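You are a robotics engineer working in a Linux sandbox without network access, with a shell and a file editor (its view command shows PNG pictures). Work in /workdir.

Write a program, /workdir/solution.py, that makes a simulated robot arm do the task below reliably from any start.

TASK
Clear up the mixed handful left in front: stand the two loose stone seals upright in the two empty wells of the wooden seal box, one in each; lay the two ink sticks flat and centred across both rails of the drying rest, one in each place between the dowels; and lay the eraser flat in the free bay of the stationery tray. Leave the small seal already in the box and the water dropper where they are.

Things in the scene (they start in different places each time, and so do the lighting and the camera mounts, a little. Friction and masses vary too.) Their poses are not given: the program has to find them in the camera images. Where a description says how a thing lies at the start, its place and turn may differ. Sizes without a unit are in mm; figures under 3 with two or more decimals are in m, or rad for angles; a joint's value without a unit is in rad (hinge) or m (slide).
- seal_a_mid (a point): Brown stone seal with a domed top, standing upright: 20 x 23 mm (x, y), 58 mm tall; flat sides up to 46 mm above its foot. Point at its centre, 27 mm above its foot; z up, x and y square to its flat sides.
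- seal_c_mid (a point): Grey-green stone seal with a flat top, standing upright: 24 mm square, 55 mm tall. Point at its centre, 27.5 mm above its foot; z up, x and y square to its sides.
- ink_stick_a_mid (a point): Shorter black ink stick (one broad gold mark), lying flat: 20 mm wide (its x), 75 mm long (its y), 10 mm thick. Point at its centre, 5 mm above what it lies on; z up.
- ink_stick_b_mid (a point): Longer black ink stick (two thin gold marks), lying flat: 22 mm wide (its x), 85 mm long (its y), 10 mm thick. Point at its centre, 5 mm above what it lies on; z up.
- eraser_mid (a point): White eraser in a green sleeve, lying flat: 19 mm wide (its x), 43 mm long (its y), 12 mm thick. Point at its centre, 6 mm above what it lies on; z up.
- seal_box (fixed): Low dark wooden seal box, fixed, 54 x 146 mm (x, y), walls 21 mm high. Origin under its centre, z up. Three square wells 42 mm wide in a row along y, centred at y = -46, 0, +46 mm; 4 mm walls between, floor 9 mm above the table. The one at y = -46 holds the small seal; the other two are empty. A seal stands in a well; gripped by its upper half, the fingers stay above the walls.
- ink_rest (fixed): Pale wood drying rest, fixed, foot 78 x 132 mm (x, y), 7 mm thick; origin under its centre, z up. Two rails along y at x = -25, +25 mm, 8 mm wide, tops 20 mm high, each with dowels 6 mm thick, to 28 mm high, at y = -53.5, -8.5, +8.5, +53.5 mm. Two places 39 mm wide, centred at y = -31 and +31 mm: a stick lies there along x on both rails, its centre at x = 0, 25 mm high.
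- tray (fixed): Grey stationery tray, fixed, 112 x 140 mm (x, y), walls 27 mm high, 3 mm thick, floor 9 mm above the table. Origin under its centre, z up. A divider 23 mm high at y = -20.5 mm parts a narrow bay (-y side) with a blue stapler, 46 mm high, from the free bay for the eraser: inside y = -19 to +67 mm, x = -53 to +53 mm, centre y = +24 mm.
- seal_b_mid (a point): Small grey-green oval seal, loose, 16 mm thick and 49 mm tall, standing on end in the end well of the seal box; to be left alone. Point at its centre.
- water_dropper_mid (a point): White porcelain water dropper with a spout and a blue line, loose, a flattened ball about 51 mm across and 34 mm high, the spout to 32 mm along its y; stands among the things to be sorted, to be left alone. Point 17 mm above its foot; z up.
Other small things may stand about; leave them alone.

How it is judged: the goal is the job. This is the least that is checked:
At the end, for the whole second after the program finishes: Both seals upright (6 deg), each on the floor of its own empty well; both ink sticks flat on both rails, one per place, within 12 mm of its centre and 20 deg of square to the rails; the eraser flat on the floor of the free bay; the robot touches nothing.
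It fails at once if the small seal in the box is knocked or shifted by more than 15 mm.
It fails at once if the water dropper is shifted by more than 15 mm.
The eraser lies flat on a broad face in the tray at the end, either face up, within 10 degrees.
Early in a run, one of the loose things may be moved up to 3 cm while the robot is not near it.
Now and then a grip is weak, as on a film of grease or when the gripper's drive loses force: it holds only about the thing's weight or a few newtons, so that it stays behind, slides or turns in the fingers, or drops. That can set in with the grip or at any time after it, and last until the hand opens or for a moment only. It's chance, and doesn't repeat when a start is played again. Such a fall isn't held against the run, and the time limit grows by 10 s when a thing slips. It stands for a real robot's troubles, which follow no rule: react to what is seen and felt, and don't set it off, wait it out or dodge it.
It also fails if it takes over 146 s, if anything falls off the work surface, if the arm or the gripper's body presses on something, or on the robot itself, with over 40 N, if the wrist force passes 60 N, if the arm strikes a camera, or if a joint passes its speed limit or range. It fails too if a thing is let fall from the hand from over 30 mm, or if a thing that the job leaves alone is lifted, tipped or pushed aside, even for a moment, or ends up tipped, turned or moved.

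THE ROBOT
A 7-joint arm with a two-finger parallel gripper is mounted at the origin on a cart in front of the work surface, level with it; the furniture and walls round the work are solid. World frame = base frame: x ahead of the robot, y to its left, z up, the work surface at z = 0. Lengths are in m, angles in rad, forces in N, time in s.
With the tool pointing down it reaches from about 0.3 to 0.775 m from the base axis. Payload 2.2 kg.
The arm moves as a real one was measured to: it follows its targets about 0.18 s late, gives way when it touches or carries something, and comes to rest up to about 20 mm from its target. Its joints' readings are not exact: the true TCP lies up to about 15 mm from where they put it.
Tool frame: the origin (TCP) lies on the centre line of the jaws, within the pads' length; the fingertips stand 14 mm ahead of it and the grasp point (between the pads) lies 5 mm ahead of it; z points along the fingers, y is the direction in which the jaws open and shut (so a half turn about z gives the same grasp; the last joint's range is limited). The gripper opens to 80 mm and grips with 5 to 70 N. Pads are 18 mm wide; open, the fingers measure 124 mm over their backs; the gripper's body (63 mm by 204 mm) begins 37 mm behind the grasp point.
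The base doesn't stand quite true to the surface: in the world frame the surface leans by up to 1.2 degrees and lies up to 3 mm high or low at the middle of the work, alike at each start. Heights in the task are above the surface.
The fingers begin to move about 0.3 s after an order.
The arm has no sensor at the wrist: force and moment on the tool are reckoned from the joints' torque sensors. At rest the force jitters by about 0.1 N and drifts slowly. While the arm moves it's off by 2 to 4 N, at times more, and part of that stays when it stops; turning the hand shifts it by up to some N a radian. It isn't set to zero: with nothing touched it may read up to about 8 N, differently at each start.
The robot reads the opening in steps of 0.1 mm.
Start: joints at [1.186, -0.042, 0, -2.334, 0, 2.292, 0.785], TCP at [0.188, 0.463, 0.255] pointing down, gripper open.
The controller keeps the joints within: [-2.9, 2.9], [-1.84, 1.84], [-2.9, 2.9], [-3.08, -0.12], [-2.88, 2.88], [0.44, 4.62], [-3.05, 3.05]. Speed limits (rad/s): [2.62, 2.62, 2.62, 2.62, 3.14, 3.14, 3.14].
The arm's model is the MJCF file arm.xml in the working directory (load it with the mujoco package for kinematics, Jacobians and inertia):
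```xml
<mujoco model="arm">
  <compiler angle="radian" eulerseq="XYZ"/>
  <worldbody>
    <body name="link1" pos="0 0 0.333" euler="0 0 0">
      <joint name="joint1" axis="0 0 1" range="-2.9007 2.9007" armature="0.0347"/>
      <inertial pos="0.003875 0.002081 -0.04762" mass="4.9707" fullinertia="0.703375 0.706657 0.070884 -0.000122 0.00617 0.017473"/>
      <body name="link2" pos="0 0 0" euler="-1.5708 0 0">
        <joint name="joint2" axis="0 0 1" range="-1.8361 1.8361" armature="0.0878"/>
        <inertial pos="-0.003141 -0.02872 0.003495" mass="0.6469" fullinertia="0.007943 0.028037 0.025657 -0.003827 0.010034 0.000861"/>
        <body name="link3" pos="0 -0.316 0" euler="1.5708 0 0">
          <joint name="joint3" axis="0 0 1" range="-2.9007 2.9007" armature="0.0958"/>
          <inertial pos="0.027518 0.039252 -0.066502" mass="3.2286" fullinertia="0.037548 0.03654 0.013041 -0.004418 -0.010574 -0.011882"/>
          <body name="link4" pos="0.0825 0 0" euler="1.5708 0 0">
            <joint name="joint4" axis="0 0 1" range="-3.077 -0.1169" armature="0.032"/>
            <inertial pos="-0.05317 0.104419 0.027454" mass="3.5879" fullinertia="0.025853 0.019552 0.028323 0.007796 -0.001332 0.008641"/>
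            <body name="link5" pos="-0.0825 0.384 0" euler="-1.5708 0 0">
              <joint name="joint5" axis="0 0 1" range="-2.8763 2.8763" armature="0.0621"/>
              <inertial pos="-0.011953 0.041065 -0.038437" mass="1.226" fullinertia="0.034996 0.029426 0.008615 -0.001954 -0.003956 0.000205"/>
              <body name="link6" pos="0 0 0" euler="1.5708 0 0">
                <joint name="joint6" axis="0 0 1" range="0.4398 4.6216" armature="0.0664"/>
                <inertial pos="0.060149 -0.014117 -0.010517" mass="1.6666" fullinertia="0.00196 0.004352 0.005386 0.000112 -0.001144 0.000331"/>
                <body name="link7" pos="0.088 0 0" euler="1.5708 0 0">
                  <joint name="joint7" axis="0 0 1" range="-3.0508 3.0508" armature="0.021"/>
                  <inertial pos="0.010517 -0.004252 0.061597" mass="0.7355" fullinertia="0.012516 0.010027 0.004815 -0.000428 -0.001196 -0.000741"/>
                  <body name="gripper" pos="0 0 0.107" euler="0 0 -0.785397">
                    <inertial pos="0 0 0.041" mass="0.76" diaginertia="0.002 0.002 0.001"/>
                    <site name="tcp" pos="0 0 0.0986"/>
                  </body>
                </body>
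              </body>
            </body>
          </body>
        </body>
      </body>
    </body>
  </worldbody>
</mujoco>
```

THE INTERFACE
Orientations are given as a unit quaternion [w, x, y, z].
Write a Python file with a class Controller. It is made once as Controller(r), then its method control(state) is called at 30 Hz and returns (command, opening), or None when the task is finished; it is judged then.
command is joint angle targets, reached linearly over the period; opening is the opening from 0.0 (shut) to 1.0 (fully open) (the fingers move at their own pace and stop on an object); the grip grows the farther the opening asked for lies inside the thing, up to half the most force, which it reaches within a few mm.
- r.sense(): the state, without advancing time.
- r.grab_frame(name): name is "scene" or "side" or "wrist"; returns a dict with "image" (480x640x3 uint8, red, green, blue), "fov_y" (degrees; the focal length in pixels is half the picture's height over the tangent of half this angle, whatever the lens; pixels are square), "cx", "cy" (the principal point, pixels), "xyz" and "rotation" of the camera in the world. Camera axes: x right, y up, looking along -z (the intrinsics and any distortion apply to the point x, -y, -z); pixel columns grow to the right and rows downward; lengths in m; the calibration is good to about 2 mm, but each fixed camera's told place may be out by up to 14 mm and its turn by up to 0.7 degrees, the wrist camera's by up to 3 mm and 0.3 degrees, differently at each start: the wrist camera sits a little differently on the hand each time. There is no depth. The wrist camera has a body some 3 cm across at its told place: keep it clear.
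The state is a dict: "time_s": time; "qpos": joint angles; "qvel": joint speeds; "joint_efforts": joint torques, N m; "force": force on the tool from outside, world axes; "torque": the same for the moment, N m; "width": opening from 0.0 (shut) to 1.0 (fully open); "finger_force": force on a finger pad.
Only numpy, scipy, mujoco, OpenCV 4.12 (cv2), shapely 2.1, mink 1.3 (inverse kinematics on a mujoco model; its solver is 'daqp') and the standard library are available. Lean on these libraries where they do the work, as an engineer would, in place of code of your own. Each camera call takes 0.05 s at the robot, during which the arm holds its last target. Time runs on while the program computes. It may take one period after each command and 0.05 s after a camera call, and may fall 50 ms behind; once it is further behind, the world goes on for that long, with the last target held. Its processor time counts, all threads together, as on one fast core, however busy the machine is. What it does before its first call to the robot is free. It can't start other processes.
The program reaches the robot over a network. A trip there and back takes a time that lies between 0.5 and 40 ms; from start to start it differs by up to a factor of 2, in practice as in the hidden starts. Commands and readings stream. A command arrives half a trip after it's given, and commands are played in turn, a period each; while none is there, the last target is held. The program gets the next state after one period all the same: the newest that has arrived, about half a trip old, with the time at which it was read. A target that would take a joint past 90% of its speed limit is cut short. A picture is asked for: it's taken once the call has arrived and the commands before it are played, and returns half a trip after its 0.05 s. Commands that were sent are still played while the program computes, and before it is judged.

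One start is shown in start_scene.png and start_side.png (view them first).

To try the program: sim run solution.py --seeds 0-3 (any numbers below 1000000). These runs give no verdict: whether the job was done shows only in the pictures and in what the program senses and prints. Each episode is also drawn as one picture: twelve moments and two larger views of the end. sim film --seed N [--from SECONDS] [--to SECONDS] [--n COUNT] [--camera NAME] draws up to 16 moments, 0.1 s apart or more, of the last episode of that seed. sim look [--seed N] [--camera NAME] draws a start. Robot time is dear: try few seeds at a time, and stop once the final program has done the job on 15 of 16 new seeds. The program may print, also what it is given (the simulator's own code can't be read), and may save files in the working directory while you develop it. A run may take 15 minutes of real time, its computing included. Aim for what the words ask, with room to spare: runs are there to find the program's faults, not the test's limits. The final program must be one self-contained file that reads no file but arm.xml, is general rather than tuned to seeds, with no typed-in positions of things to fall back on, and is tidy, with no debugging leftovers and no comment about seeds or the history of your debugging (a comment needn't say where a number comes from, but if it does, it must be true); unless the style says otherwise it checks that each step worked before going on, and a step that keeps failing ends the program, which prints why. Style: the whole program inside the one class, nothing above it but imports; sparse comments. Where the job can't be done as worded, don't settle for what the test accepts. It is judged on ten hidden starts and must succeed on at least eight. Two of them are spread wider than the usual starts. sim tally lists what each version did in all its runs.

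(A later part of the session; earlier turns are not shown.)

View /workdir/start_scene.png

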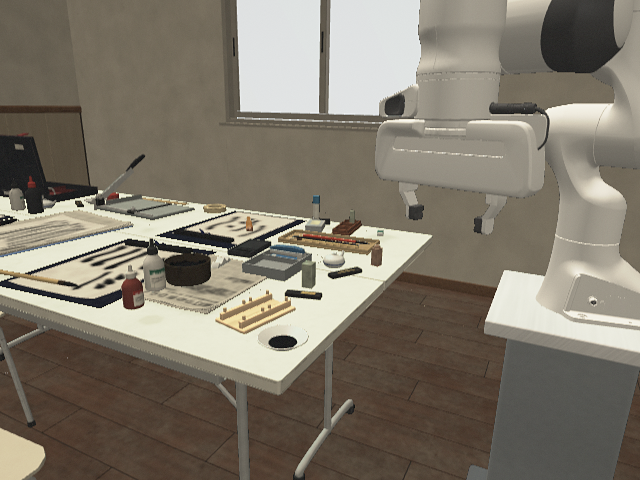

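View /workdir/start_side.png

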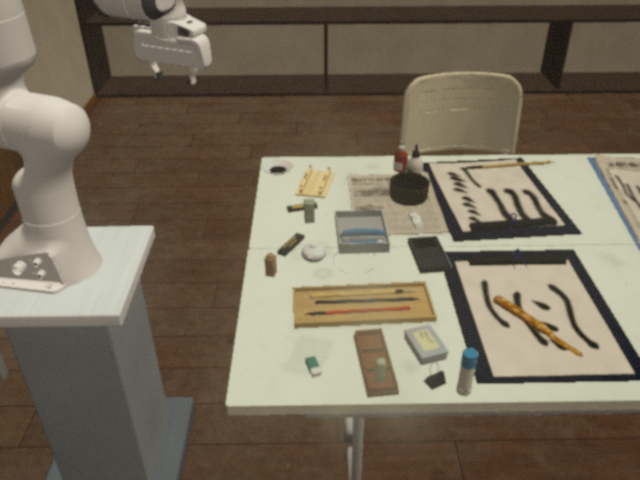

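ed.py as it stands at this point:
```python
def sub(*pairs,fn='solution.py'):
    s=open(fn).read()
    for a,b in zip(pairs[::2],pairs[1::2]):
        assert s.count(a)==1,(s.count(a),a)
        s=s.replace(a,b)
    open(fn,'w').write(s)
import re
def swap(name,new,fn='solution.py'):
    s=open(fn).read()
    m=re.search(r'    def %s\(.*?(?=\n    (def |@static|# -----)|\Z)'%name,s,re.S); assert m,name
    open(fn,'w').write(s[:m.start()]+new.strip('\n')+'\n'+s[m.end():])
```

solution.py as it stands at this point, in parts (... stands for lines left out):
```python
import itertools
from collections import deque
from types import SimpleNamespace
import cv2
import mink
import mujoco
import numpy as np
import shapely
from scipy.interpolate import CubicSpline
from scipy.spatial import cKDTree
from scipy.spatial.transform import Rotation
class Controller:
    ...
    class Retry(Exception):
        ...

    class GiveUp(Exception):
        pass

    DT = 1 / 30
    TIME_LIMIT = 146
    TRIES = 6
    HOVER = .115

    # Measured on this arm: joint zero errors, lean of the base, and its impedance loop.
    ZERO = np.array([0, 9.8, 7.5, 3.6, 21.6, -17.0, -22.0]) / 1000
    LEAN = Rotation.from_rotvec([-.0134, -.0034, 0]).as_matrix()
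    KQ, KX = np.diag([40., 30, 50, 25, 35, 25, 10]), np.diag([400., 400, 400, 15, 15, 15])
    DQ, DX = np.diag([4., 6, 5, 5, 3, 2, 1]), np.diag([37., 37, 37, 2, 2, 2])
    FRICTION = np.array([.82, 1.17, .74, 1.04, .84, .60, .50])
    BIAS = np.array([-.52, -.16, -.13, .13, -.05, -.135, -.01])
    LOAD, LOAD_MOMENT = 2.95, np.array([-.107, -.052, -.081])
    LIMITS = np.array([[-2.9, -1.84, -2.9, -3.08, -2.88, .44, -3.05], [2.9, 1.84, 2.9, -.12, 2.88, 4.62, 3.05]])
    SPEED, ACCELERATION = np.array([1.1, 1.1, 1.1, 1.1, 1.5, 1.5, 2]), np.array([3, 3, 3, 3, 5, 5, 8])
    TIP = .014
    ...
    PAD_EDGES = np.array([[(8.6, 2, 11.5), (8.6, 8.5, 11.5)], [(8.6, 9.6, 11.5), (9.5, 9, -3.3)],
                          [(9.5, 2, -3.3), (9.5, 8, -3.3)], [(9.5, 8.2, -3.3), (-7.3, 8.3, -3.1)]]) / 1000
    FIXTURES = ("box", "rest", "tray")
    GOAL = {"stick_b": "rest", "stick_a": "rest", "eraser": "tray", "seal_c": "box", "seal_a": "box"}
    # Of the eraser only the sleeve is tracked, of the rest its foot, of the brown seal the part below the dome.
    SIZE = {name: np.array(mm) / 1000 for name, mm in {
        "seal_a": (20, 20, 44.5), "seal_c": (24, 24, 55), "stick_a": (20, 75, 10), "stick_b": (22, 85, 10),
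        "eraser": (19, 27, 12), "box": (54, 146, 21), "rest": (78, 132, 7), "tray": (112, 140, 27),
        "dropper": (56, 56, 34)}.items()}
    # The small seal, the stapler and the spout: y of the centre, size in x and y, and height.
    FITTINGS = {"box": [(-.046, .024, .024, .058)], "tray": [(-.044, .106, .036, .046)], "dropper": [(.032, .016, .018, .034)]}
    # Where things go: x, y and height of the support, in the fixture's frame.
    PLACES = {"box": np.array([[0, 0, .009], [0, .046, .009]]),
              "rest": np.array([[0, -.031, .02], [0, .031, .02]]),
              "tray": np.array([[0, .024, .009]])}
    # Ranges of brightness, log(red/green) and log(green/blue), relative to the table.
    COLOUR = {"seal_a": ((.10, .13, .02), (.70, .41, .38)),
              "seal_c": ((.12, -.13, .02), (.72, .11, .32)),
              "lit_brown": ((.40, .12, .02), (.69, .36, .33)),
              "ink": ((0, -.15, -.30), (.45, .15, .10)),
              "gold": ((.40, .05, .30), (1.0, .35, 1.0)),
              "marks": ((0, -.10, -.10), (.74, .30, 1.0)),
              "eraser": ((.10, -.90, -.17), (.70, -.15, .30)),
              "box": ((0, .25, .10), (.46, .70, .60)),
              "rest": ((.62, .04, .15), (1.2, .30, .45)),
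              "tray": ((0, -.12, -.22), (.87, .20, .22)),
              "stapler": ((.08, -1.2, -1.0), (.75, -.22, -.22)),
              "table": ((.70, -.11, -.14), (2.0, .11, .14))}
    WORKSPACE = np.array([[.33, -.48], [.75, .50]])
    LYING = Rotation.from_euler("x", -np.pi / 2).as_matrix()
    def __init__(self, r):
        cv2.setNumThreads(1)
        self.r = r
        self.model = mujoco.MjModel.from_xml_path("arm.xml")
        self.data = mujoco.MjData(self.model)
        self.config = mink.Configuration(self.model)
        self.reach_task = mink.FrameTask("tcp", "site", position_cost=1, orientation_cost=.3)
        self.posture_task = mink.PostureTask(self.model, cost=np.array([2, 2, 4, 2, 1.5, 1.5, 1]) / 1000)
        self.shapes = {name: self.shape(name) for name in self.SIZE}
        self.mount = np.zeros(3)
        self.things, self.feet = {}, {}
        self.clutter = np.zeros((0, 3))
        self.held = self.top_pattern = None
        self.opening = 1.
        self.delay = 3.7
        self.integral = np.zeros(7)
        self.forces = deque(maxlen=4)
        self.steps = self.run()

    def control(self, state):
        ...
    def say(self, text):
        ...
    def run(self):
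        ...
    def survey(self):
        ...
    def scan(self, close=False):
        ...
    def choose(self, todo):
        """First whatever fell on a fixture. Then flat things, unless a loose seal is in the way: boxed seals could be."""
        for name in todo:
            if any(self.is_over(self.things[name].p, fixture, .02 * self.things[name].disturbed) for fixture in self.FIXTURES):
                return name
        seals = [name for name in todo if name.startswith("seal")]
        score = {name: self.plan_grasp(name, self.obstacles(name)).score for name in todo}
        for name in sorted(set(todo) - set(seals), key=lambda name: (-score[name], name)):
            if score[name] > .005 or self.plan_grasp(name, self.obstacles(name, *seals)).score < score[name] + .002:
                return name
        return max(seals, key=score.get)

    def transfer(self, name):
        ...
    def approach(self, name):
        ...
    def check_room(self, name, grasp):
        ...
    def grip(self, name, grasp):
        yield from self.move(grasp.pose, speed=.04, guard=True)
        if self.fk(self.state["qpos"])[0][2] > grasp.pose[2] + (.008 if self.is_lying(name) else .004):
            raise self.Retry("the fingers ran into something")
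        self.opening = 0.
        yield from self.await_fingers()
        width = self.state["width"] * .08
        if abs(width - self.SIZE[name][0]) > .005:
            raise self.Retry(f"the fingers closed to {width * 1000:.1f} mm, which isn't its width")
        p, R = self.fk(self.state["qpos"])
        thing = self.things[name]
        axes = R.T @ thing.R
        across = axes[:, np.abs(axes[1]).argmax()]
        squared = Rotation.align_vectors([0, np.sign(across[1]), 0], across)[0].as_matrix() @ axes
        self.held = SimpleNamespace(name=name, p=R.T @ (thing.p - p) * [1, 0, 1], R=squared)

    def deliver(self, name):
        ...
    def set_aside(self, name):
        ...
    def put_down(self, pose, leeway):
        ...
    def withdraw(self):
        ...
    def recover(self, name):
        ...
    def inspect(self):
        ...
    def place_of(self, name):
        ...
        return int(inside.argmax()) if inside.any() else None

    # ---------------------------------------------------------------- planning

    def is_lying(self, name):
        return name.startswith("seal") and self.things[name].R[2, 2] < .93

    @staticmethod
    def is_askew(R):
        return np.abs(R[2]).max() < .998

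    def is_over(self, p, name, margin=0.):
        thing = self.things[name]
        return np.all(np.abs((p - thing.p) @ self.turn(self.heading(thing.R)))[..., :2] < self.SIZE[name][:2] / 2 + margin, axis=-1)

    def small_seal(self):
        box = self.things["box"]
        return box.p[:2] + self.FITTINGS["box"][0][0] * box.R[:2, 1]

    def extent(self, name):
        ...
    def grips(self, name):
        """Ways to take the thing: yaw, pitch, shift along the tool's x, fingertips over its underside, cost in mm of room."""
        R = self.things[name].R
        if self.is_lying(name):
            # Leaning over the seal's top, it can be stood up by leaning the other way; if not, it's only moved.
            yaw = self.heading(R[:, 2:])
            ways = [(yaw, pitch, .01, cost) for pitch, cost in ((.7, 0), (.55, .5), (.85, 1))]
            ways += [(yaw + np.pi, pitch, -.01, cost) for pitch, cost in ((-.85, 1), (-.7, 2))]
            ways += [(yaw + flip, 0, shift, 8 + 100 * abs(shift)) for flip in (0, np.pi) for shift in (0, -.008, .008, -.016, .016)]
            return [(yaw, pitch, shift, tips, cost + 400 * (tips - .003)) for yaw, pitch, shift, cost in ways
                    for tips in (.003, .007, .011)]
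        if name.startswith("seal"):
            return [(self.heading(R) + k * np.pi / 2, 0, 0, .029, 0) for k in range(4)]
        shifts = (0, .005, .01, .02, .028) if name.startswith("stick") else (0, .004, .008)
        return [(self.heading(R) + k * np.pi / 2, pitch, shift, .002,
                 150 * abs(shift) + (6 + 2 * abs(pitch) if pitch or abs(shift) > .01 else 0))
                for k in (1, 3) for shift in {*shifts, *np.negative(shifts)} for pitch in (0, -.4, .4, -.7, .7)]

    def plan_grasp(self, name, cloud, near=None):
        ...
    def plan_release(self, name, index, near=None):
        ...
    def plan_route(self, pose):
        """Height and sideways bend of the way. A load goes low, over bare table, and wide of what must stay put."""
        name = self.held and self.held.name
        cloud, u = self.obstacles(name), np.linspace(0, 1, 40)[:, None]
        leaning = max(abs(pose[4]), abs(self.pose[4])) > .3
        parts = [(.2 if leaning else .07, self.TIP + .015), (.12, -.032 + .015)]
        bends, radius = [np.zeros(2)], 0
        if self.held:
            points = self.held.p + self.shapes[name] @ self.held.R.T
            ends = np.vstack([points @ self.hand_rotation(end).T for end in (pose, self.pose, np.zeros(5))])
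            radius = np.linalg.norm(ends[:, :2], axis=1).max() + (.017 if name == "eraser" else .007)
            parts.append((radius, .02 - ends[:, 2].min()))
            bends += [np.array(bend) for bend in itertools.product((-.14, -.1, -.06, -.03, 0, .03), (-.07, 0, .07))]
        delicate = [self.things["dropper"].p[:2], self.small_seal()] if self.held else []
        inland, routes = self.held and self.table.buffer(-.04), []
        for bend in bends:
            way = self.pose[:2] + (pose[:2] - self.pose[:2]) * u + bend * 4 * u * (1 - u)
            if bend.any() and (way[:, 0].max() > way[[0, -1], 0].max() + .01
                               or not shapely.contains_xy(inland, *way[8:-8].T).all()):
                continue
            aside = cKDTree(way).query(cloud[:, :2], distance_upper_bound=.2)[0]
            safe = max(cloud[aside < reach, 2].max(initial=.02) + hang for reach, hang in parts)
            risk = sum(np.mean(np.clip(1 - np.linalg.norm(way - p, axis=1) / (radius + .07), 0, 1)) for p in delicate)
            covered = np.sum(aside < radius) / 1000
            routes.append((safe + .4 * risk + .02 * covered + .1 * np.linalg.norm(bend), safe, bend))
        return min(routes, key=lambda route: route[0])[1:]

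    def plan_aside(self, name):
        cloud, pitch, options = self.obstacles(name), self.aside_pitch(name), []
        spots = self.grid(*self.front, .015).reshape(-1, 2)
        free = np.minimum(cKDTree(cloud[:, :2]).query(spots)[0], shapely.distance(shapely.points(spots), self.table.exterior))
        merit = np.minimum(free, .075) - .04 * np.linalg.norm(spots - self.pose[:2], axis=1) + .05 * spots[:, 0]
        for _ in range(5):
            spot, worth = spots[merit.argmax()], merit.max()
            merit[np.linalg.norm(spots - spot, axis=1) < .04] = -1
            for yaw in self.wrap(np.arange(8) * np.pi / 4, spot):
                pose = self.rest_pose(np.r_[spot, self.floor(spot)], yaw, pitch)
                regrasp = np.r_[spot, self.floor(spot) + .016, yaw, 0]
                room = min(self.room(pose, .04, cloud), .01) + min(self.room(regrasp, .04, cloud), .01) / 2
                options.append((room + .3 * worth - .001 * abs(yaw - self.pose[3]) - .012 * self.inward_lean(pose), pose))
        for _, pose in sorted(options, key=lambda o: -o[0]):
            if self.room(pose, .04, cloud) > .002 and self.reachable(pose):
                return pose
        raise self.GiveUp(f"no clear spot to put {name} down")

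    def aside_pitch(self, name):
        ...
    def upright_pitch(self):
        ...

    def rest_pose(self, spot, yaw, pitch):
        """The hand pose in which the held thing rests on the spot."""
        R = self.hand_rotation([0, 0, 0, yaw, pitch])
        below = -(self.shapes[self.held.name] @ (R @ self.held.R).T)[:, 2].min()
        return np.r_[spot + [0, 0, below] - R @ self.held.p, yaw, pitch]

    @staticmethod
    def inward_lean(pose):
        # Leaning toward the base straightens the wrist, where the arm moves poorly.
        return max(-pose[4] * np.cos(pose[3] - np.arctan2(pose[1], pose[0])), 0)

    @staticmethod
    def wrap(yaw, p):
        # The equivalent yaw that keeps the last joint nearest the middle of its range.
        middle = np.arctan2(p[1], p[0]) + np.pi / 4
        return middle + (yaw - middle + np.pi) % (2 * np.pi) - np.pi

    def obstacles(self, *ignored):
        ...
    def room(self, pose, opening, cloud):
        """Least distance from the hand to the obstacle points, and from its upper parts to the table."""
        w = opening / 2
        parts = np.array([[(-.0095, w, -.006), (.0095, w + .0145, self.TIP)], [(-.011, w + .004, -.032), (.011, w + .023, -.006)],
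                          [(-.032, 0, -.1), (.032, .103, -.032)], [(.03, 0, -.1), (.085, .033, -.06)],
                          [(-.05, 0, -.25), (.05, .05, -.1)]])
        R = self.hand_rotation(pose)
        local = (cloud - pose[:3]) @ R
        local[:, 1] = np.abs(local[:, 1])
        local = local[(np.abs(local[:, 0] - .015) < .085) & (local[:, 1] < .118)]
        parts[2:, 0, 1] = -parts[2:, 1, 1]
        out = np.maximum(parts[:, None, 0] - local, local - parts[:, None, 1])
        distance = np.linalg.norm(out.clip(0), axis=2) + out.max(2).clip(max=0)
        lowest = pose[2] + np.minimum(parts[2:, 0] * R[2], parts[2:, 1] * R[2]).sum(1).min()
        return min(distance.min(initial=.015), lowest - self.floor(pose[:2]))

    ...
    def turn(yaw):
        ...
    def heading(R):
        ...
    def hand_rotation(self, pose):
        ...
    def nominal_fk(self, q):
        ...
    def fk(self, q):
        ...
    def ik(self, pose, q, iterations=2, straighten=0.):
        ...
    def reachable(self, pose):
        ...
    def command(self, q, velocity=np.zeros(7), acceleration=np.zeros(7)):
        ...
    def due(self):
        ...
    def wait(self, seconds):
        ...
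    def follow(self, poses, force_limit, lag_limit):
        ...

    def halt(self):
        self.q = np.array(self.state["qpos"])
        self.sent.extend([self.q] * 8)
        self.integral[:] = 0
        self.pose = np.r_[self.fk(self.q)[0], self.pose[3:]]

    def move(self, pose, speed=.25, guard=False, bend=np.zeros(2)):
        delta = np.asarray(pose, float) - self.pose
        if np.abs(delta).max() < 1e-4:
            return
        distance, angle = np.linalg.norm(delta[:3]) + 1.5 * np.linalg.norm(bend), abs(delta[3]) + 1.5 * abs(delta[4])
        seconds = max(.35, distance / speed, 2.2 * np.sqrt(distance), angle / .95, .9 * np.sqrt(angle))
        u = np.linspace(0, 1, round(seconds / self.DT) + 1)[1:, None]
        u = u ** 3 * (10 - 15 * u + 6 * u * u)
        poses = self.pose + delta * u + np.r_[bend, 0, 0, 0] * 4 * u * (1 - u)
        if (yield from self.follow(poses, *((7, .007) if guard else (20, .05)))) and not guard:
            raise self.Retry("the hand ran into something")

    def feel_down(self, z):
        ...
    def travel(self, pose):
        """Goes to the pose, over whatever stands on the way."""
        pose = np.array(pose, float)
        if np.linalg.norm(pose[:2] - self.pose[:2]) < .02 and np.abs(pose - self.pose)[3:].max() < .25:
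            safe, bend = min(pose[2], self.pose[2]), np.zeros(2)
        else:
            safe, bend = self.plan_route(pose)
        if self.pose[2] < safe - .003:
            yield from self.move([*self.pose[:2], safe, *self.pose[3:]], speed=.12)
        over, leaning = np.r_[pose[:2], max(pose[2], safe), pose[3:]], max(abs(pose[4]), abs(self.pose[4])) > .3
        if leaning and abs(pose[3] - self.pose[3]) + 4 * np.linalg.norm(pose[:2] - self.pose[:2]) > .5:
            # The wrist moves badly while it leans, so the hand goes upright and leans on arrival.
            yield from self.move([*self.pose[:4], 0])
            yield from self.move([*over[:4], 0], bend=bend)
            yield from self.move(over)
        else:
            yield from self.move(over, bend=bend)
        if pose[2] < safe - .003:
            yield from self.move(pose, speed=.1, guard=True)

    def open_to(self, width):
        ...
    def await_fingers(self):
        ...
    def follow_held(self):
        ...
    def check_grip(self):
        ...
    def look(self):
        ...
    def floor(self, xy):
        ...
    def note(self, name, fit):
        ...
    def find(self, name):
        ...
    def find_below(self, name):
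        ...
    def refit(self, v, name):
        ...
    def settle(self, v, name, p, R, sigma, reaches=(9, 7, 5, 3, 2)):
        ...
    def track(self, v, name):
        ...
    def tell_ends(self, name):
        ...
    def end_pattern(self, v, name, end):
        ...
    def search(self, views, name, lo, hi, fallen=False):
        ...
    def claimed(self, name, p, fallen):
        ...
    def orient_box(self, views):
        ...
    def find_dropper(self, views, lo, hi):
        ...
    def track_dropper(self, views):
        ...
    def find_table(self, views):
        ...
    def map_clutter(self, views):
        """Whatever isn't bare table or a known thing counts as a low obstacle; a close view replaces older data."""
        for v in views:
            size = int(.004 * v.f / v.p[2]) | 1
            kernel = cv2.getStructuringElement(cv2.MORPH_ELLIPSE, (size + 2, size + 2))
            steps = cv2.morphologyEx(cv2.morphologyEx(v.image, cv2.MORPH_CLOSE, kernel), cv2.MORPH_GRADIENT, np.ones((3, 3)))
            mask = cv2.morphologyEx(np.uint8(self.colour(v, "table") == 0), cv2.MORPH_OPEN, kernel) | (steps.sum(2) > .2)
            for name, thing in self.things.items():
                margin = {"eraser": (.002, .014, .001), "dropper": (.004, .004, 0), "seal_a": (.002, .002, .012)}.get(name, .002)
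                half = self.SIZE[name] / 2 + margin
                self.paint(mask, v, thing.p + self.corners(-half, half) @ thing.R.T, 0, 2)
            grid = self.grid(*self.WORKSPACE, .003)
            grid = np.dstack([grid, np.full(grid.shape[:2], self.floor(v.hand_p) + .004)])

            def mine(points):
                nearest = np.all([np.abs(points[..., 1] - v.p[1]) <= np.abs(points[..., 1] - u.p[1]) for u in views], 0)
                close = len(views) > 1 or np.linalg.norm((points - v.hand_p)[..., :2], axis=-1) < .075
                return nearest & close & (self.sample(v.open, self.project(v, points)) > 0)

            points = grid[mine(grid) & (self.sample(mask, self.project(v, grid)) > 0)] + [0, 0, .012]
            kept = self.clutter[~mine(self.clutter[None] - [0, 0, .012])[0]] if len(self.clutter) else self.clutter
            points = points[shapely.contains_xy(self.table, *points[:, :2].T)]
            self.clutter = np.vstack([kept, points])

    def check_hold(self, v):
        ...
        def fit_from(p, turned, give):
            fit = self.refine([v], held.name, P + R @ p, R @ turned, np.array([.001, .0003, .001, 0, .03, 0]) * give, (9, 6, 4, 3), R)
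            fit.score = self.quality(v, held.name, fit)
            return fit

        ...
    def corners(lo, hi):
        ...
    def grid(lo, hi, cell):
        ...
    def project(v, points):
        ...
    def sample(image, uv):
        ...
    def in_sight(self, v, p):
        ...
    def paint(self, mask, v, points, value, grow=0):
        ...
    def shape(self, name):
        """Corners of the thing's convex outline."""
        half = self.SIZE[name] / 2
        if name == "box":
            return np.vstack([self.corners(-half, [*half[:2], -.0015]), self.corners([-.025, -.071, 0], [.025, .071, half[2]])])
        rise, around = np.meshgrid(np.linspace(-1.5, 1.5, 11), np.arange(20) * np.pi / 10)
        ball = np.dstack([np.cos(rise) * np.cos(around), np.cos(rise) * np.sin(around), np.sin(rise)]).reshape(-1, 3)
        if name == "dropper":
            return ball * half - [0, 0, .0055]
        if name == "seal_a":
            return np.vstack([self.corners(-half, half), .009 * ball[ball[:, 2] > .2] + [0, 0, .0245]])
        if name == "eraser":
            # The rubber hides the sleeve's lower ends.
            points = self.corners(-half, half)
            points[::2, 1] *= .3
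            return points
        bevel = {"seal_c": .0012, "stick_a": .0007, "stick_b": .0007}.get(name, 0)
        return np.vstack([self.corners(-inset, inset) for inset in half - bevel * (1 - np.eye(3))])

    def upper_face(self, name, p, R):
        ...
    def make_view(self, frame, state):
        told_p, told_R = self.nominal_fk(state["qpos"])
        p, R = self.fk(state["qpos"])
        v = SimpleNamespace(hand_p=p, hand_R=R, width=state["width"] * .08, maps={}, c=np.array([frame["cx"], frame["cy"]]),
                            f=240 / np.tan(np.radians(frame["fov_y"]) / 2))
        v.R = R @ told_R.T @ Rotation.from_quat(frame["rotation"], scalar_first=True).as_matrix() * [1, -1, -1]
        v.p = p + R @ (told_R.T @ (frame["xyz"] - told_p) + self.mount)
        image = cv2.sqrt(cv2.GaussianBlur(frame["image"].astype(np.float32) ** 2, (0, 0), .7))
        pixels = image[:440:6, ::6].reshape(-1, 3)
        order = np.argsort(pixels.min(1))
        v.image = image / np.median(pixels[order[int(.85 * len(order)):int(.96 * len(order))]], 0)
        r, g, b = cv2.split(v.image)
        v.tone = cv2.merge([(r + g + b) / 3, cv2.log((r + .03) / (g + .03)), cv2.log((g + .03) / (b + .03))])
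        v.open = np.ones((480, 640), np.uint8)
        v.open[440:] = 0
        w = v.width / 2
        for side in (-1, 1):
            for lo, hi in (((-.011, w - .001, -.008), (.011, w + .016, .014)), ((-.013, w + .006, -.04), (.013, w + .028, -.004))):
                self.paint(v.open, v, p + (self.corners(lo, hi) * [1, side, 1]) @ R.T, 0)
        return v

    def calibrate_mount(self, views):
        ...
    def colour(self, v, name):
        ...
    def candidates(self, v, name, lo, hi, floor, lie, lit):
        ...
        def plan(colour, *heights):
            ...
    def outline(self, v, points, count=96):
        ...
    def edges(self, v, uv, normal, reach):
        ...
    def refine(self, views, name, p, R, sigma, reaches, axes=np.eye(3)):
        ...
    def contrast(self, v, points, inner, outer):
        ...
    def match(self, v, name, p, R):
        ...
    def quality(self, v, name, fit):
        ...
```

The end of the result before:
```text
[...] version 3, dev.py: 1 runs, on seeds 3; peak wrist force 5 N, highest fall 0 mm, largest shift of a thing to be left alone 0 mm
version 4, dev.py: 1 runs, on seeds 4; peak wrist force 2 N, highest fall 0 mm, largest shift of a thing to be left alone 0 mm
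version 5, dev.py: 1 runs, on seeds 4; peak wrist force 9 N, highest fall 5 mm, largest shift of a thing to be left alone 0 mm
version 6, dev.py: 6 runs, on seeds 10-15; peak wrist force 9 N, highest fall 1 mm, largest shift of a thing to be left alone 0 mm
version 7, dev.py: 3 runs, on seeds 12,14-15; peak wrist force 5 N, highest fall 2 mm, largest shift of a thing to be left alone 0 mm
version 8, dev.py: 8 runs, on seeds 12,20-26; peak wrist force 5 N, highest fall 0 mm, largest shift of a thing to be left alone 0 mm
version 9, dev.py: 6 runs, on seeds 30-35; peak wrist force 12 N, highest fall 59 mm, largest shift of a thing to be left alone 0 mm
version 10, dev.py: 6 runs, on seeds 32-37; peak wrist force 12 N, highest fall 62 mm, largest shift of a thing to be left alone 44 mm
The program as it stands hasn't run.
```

```bash
cd /workdir && awk 'length>126{print FILENAME":"FNR": "length}' solution.py; python -m pyflakes solution.py 2>&1 | head; sim --help 2>&1 | head -30; python - <<'E'
import re
s=open('solution.py').read()
for n in re.findall(r'def (\w+)',s)+re.findall(r'^    ([A-Z_]+)\b',s,re.M):
    if len(re.findall(r'\b'+n+r'\b',s))<2: print('unused',n)
E
```

```text
solution.py:56: 127
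solution.py:158: 127
solution.py:322: 132
solution.py:339: 132
solution.py:482: 130
solution.py:889: 129
solution.py:910: 134
solution.py:963: 128
solution.py:999: 131
usage: sim [-h] {run,look,film,tally} ...

positional arguments:
  {run,look,film,tally}

options:
  -h, --help            show this help message and exit
unused __init__
unused control
```

```bash
cd /workdir && cat rt.py; cp solution.py v11.py; python - <<'E'
from ed import sub
sub('''    FITTINGS = {"box": [(-.046, .024, .024, .058)], "tray": [(-.044, .106, .036, .046)], "dropper": [(.032, .016, .018, .034)]}''',
'''    FITTINGS = {"box": [(-.046, .024, .024, .058)], "tray": [(-.044, .106, .036, .046)],
                "dropper": [(.032, .016, .018, .034)]}''',
'''            if any(self.is_over(self.things[name].p, fixture, .02 * self.things[name].disturbed) for fixture in self.FIXTURES):
''','''            thing = self.things[name]
            if any(self.is_over(thing.p, fixture, .02 * thing.disturbed) for fixture in self.FIXTURES):
''',
'''        thing = self.things[name]
        return np.all(np.abs((p - thing.p) @ self.turn(self.heading(thing.R)))[..., :2] < self.SIZE[name][:2] / 2 + margin, axis=-1)
''','''        local = (p - self.things[name].p) @ self.turn(self.heading(self.things[name].R))
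        return np.all(np.abs(local[..., :2]) < self.SIZE[name][:2] / 2 + margin, axis=-1)
''',
'''            ways += [(yaw + flip, 0, shift, 8 + 100 * abs(shift)) for flip in (0, np.pi) for shift in (0, -.008, .008, -.016, .016)]
''','''            ways += [(yaw + flip, 0, shift, 8 + 100 * abs(shift))
                     for flip in (0, np.pi) for shift in (0, -.008, .008, -.016, .016)]
''',
'''        parts = np.array([[(-.0095, w, -.006), (.0095, w + .0145, self.TIP)], [(-.011, w + .004, -.032), (.011, w + .023, -.006)],
                          [(-.032, 0, -.1), (.032, .103, -.032)], [(.03, 0, -.1), (.085, .033, -.06)],
''','''        # Boxes round the fingertips, the fingers, the body, the camera and the wrist.
        parts = np.array([[(-.0095, w, -.006), (.0095, w + .0145, self.TIP)],
                          [(-.011, w + .004, -.032), (.011, w + .023, -.006)],
                          [(-.032, 0, -.1), (.032, .103, -.032)],
                          [(.03, 0, -.1), (.085, .033, -.06)],
''',
'''                margin = {"eraser": (.002, .014, .001), "dropper": (.004, .004, 0), "seal_a": (.002, .002, .012)}.get(name, .002)
                half = self.SIZE[name] / 2 + margin
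''','''                margins = {"eraser": (.002, .014, .001), "dropper": (.004, .004, 0), "seal_a": (.002, .002, .012)}
                half = self.SIZE[name] / 2 + margins.get(name, .002)
''',
'''            fit = self.refine([v], held.name, P + R @ p, R @ turned, np.array([.001, .0003, .001, 0, .03, 0]) * give, (9, 6, 4, 3), R)
''','''            sigma = np.array([.001, .0003, .001, 0, .03, 0]) * give
            fit = self.refine([v], held.name, P + R @ p, R @ turned, sigma, (9, 6, 4, 3), R)
''',
'''            return np.vstack([self.corners(-half, [*half[:2], -.0015]), self.corners([-.025, -.071, 0], [.025, .071, half[2]])])
''','''            return np.vstack([self.corners(-half, [*half[:2], -.0015]),
                              self.corners([-.025, -.071, 0], [.025, .071, half[2]])])
''',
'''        for side in (-1, 1):
            for lo, hi in (((-.011, w - .001, -.008), (.011, w + .016, .014)), ((-.013, w + .006, -.04), (.013, w + .028, -.004))):
                self.paint(v.open, v, p + (self.corners(lo, hi) * [1, side, 1]) @ R.T, 0)
''','''        finger = ((-.011, w - .001, -.008), (.011, w + .016, .014)), ((-.013, w + .006, -.04), (.013, w + .028, -.004))
        for side, (lo, hi) in itertools.product((-1, 1), finger):
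            self.paint(v.open, v, p + (self.corners(lo, hi) * [1, side, 1]) @ R.T, 0)
''',
'''        self.held = self.top_pattern = None
''','''        self.held = self.top_pattern = self.front = self.table = None
        self.state = self.q = self.sent = self.pose = None
''',
# routes that bend late
'''        bends, radius = [np.zeros(2)], 0
''','''        bends, radius = [self.STRAIGHT], 0
''',
'''            bends += [np.array(bend) for bend in itertools.product((-.14, -.1, -.06, -.03, 0, .03), (-.07, 0, .07))]
''','''            sideways = list(itertools.product((-.14, -.1, -.06, -.03, 0, .03), (-.07, 0, .07)))
            bends += [np.outer(weights, side) for weights in ((1, 1), (0, 1.7)) for side in sideways]
''',
'''(pose[:2] - self.pose[:2]) * u + bend * 4 * u * (1 - u)''','''(pose[:2] - self.pose[:2]) * u + self.bow(bend, u)''',
'''.02 * covered + .1 * np.linalg.norm(bend), safe''','''.02 * covered + .07 * np.linalg.norm(bend), safe''',
'''    def plan_aside(self, name):''','''    @staticmethod
    def bow(bend, u):
        """Sideways offset at the share u of the way; bend has a row for each half."""
        return 4 * u * (1 - u) * ((1 - u) * bend[0] + u * bend[1])

    def plan_aside(self, name):''',
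'''guard=False, bend=np.zeros(2)):''','''guard=False, bend=STRAIGHT):''',
'''        distance, angle = np.linalg.norm(delta[:3]) + 1.5 * np.linalg.norm(bend), abs''','''        distance, angle = np.linalg.norm(delta[:3]) + 1.1 * np.linalg.norm(bend), abs''',
'''        poses = self.pose + delta * u + np.r_[bend, 0, 0, 0] * 4 * u * (1 - u)
''','''        poses = self.pose + delta * u
        poses[:, :2] += self.bow(bend, u)
''',
'''min(pose[2], self.pose[2]), np.zeros(2)''','''min(pose[2], self.pose[2]), self.STRAIGHT''',
'''    HOVER = .115
''','''    HOVER = .115
    STRAIGHT = np.zeros((2, 2))
''')
E
```

```text
from chk import *
import glob,os
W=[]
for tag in ('218623478','218692617','217539390','217613498','217633952','217649017'):
    c,fr,fits=load(tag,3); log=pickle.load(open(f'L/{tag}.pkl','rb'))[0]; V=[c.make_view(f,f['st']) for f in fr[:3]]; c.find_table(V); c.map_clutter(V)
    im=np.full((450,950,3),255,np.uint8); P=lambda p:(int((.5-p[1])*1000),int((.76-p[0])*1000))
    for p in c.obstacles(): cv2.circle(im,P(p),1,(0,0,0) if p[2]>.03 else (170,170,170),-1)
    for j,f in enumerate(fr):
        if f['held'] and j>0:
            c2,_,_=load(tag,j); c2.clutter=c.clutter; c2.table=c.table; n,p,R=f['held']; c2.held=NS(name=n,p=p,R=R); end=c2.pose.copy(); c2.pose=load(tag,j-1)[0].pose
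            c2.pose[3]=c2.wrap(c2.pose[3],c2.pose)
            safe,b=c2.plan_route(end); u=np.linspace(0,1,30)[:,None]; way=c2.pose[:2]+(end[:2]-c2.pose[:2])*u+b*4*u*(1-u)
            cv2.polylines(im,[np.array([P(w) for w in way])],False,(0,0,255) if 'seal' in n else (255,0,0),2); cv2.putText(im,'%s %d'%(n,1e3*(safe-(.043 if 'seal' in n else .016))),P(way[0]),0,.5,(0,130,0),2)
    W.append(im)
cv2.imwrite('m.png',np.vstack([np.hstack(W[i:i+2]) for i in range(0,6,2)]))
```

```bash
cd /workdir && sed -i 's/+b\*4\*u\*(1-u)/+c2.bow(b,u)/; s/safe,b=c2.plan_route(end);/import time; t0=time.process_time(); safe,b=c2.plan_route(end); print(round(time.process_time()-t0,3),end=" ");/' rt.py && python rt.py
```

View /workdir/m.png

```text
0.041 0.042 0.092 0.061 0.073 0.062 0.05 0.089 0.089 0.068 0.078 0.087 0.019 0.078 0.056 0.061 0.091 0.066 0.11 0.113 0.069 0.075 0.068 0.046 0.054 0.043 0.027 0.088 0.091 0.075 0.068 0.062
```

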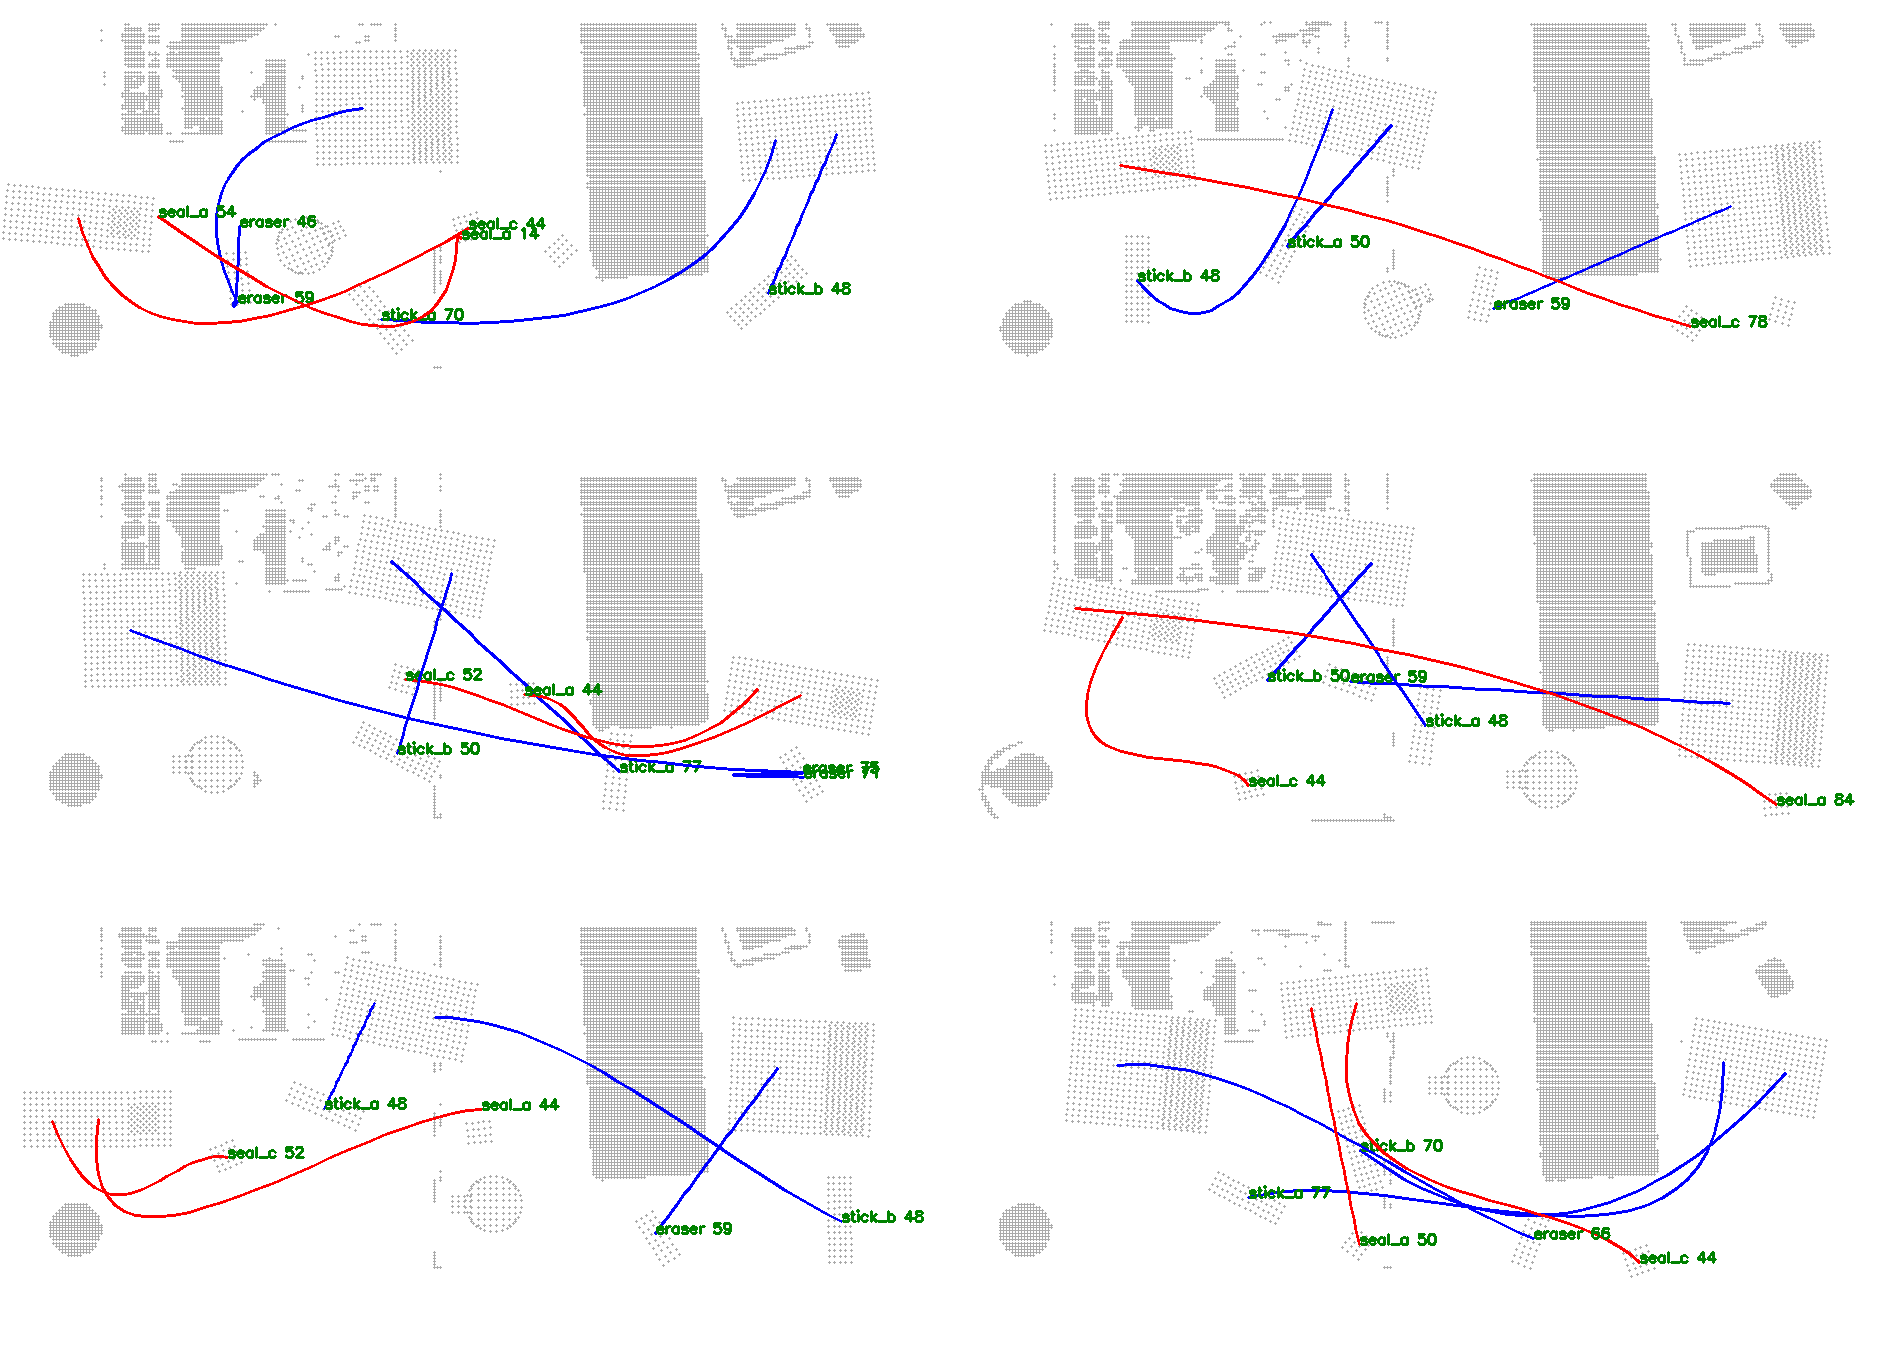

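```bash
cd /workdir && python - <<'E'
from ed import sub
sub('''        bends, radius = [self.STRAIGHT], 0
''','''        bends, radius = [np.zeros(2)], 0
''',
'''            sideways = list(itertools.product((-.14, -.1, -.06, -.03, 0, .03), (-.07, 0, .07)))
            bends += [np.outer(weights, side) for weights in ((1, 1), (0, 1.7)) for side in sideways]
''','''            bends += [np.array(bend) for bend in itertools.product((-.14, -.1, -.06, -.03, 0, .03), (-.07, 0, .07))]
''',
'''(pose[:2] - self.pose[:2]) * u + self.bow(bend, u)''','''(pose[:2] - self.pose[:2]) * u + bend * 4 * u * (1 - u)''',
'''.02 * covered + .07 * np.linalg.norm(bend), safe''','''.02 * covered + .1 * np.linalg.norm(bend), safe''',
'''    @staticmethod
    def bow(bend, u):
        """Sideways offset at the share u of the way; bend has a row for each half."""
        return 4 * u * (1 - u) * ((1 - u) * bend[0] + u * bend[1])

''','',
'''guard=False, bend=STRAIGHT):''','''guard=False, bend=np.zeros(2)):''',
'''+ 1.1 * np.linalg.norm(bend), abs''','''+ 1.5 * np.linalg.norm(bend), abs''',
'''        poses = self.pose + delta * u
        poses[:, :2] += self.bow(bend, u)
''','''        poses = self.pose + delta * u + np.r_[bend, 0, 0, 0] * 4 * u * (1 - u)
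''',
'''min(pose[2], self.pose[2]), self.STRAIGHT''','''min(pose[2], self.pose[2]), np.zeros(2)''',
'''    STRAIGHT = np.zeros((2, 2))
''','')
E
diff v11.py solution.py | grep -c '^[<>]'
```

View /workdir/start_scene.png

View /workdir/start_side.png

```text
39
```

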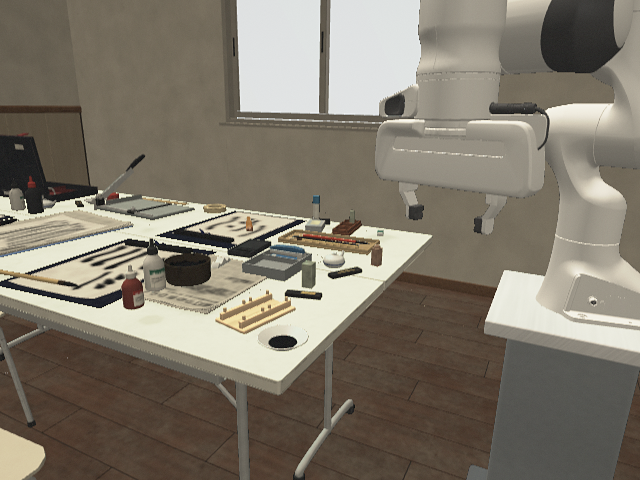

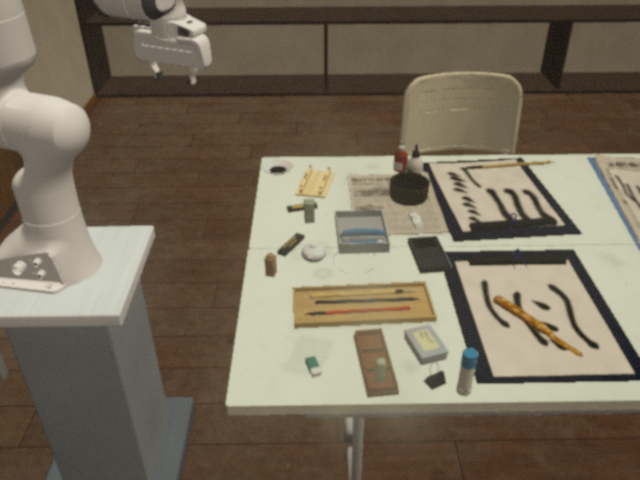

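```bash
cd /workdir && time sim run solution.py --seeds 40-43
```

```text
seed 40: ran (78.89 s, 3.54 s of it while the program computed)
  peaks (forces smoothed over 0.04 s; joint_speed as a share of its limit): {'wrist_N': 4.27, 'joint_speed': 0.53}
  printed:
      19.4 s  stick_b is in the rest
      29.3 s  stick_a is in the rest
      33.9 s  eraser: it slipped out of the fingers
      47.1 s  eraser is in the tray
      58.3 s  seal_c is in the box
      71.6 s  seal_a is in the box
      77.6 s  done: everything seen in its place
seed 41: ran (87.18 s, 3.48 s of it while the program computed)
  peaks (forces smoothed over 0.04 s; joint_speed as a share of its limit): {'wrist_N': 5.0, 'joint_speed': 0.59}
  printed:
      20.1 s  eraser is in the tray
      32.2 s  stick_a is not yet in the rest
      43.0 s  stick_b is in the rest
      54.6 s  stick_a is in the rest
      67.8 s  seal_a is in the box
      80.7 s  seal_c is in the box
      85.8 s  done: everything seen in its place
seed 42: ran (70.43 s, 2.5 s of it while the program computed)
  peaks (forces smoothed over 0.04 s; joint_speed as a share of its limit): {'wrist_N': 4.51, 'joint_speed': 0.63}
  printed:
      18.4 s  stick_a is in the rest
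      29.6 s  eraser is in the tray
      41.8 s  seal_c is in the box
      52.8 s  stick_b is in the rest
      64.0 s  seal_a is in the box
      69.1 s  done: everything seen in its place
seed 43: ran (72.98 s, 2.96 s of it while the program computed)
  peaks (forces smoothed over 0.04 s; joint_speed as a share of its limit): {'wrist_N': 4.32, 'joint_speed': 0.6}
  printed:
      18.7 s  eraser is in the tray
      29.8 s  stick_a is in the rest
      40.5 s  stick_b is in the rest
      54.4 s  seal_c is in the box
      65.7 s  seal_a is in the box
      71.6 s  done: everything seen in its place
seed 40 drawn, picture: /workdir/pics/film_43_40.png
seed 41 drawn, picture: /workdir/pics/film_43_41.png
seed 42 drawn, picture: /workdir/pics/film_43_42.png
seed 43 drawn, picture: /workdir/pics/film_43_43.png
4 run

real	2m8.790s
user	0m0.055s
sys	0m0.008s
```

View /workdir/pics/film_43_41.png

```bash
cd /workdir && sim tally | tail -2; sim film --help; python -c "
import cv2;print(cv2.imread('pics/film_43_41.png').shape)"
```

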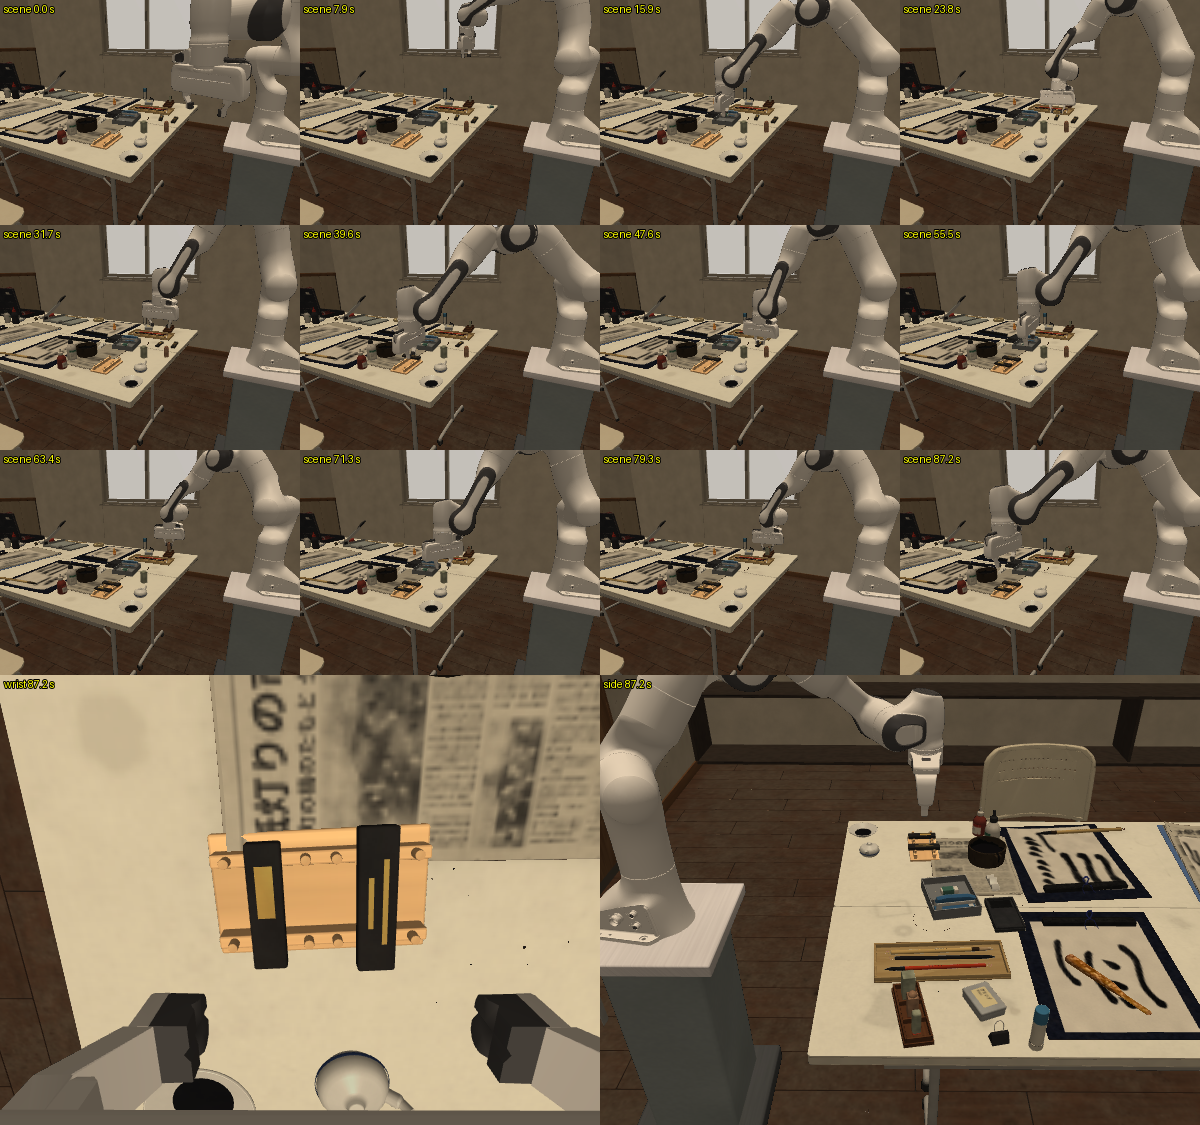

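```text
version 10, dev.py: 6 runs, on seeds 32-37; peak wrist force 12 N, highest fall 62 mm, largest shift of a thing to be left alone 44 mm
version 11, solution.py as it stands: 4 runs, on seeds 40-43; peak wrist force 5 N, highest fall 0 mm, largest shift of a thing to be left alone 0 mm
usage: sim film [-h] [--seed SEED] [--from START] [--to STOP] [--n N]
                [--camera CAMERA]

options:
  -h, --help       show this help message and exit
  --seed SEED
  --from START
  --to STOP
  --n N
  --camera CAMERA
(1125, 1200, 3)
```

```bash
cd /workdir && sim run solution.py --seeds 44-49 | grep -v drawn; sim tally | tail -1
```

```text
seed 44: ran (76.17 s, 3.58 s of it while the program computed)
  peaks (forces smoothed over 0.04 s; joint_speed as a share of its limit): {'wrist_N': 5.0, 'joint_speed': 0.64}
  printed:
      19.9 s  eraser is in the tray
      31.2 s  stick_b is in the rest
      44.6 s  stick_a is in the rest
      56.2 s  seal_c is in the box
      69.1 s  seal_a is in the box
      74.8 s  done: everything seen in its place
seed 45: ran (72.18 s, 2.69 s of it while the program computed)
  peaks (forces smoothed over 0.04 s; joint_speed as a share of its limit): {'wrist_N': 4.28, 'joint_speed': 0.6}
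  printed:
      17.9 s  stick_a is in the rest
      30.1 s  eraser is in the tray
      41.3 s  stick_b is in the rest
      53.2 s  seal_c is in the box
      65.8 s  seal_a is in the box
      70.9 s  done: everything seen in its place
seed 46: ran (81.93 s, 3.7 s of it while the program computed)
  peaks (forces smoothed over 0.04 s; joint_speed as a share of its limit): {'wrist_N': 4.24, 'joint_speed': 0.64}
  printed:
      18.8 s  stick_b is in the rest
      32.4 s  eraser is in the tray
      38.7 s  seal_c: it slipped out of the fingers
      51.9 s  seal_c is in the box
      64.8 s  seal_a is in the box
      75.7 s  stick_a is in the rest
      80.6 s  done: everything seen in its place
seed 47: ran (76.48 s, 5.84 s of it while the program computed)
  peaks (forces smoothed over 0.04 s; joint_speed as a share of its limit): {'wrist_N': 4.68, 'joint_speed': 0.63}
  printed:
      21.9 s  eraser is in the tray
      33.2 s  stick_b is in the rest
      46.7 s  stick_a is in the rest
      58.3 s  seal_a is in the box
      69.1 s  seal_c is in the box
      75.2 s  done: everything seen in its place
seed 48: ran (74.81 s, 2.71 s of it while the program computed)
  peaks (forces smoothed over 0.04 s; joint_speed as a share of its limit): {'wrist_N': 3.73, 'joint_speed': 0.63}
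  printed:
      18.3 s  eraser is in the tray
      31.1 s  stick_a is in the rest
      41.8 s  stick_b is in the rest
      53.5 s  seal_c is in the box
      68.3 s  seal_a is in the box
      73.5 s  done: everything seen in its place
seed 49: ran (74.19 s, 3.37 s of it while the program computed)
  peaks (forces smoothed over 0.04 s; joint_speed as a share of its limit): {'wrist_N': 4.33, 'joint_speed': 0.63}
  printed:
      19.1 s  stick_b is in the rest
      31.9 s  eraser is in the tray
      40.9 s  no contact felt at the support's height
      42.9 s  stick_a is in the rest
      55.0 s  seal_c is in the box
      66.7 s  seal_a is in the box
      72.9 s  done: everything seen in its place
6 run
version 11, solution.py as it stands: 10 runs, on seeds 40-49; peak wrist force 5 N, highest fall 0 mm, largest shift of a thing to be left alone 0 mm
```

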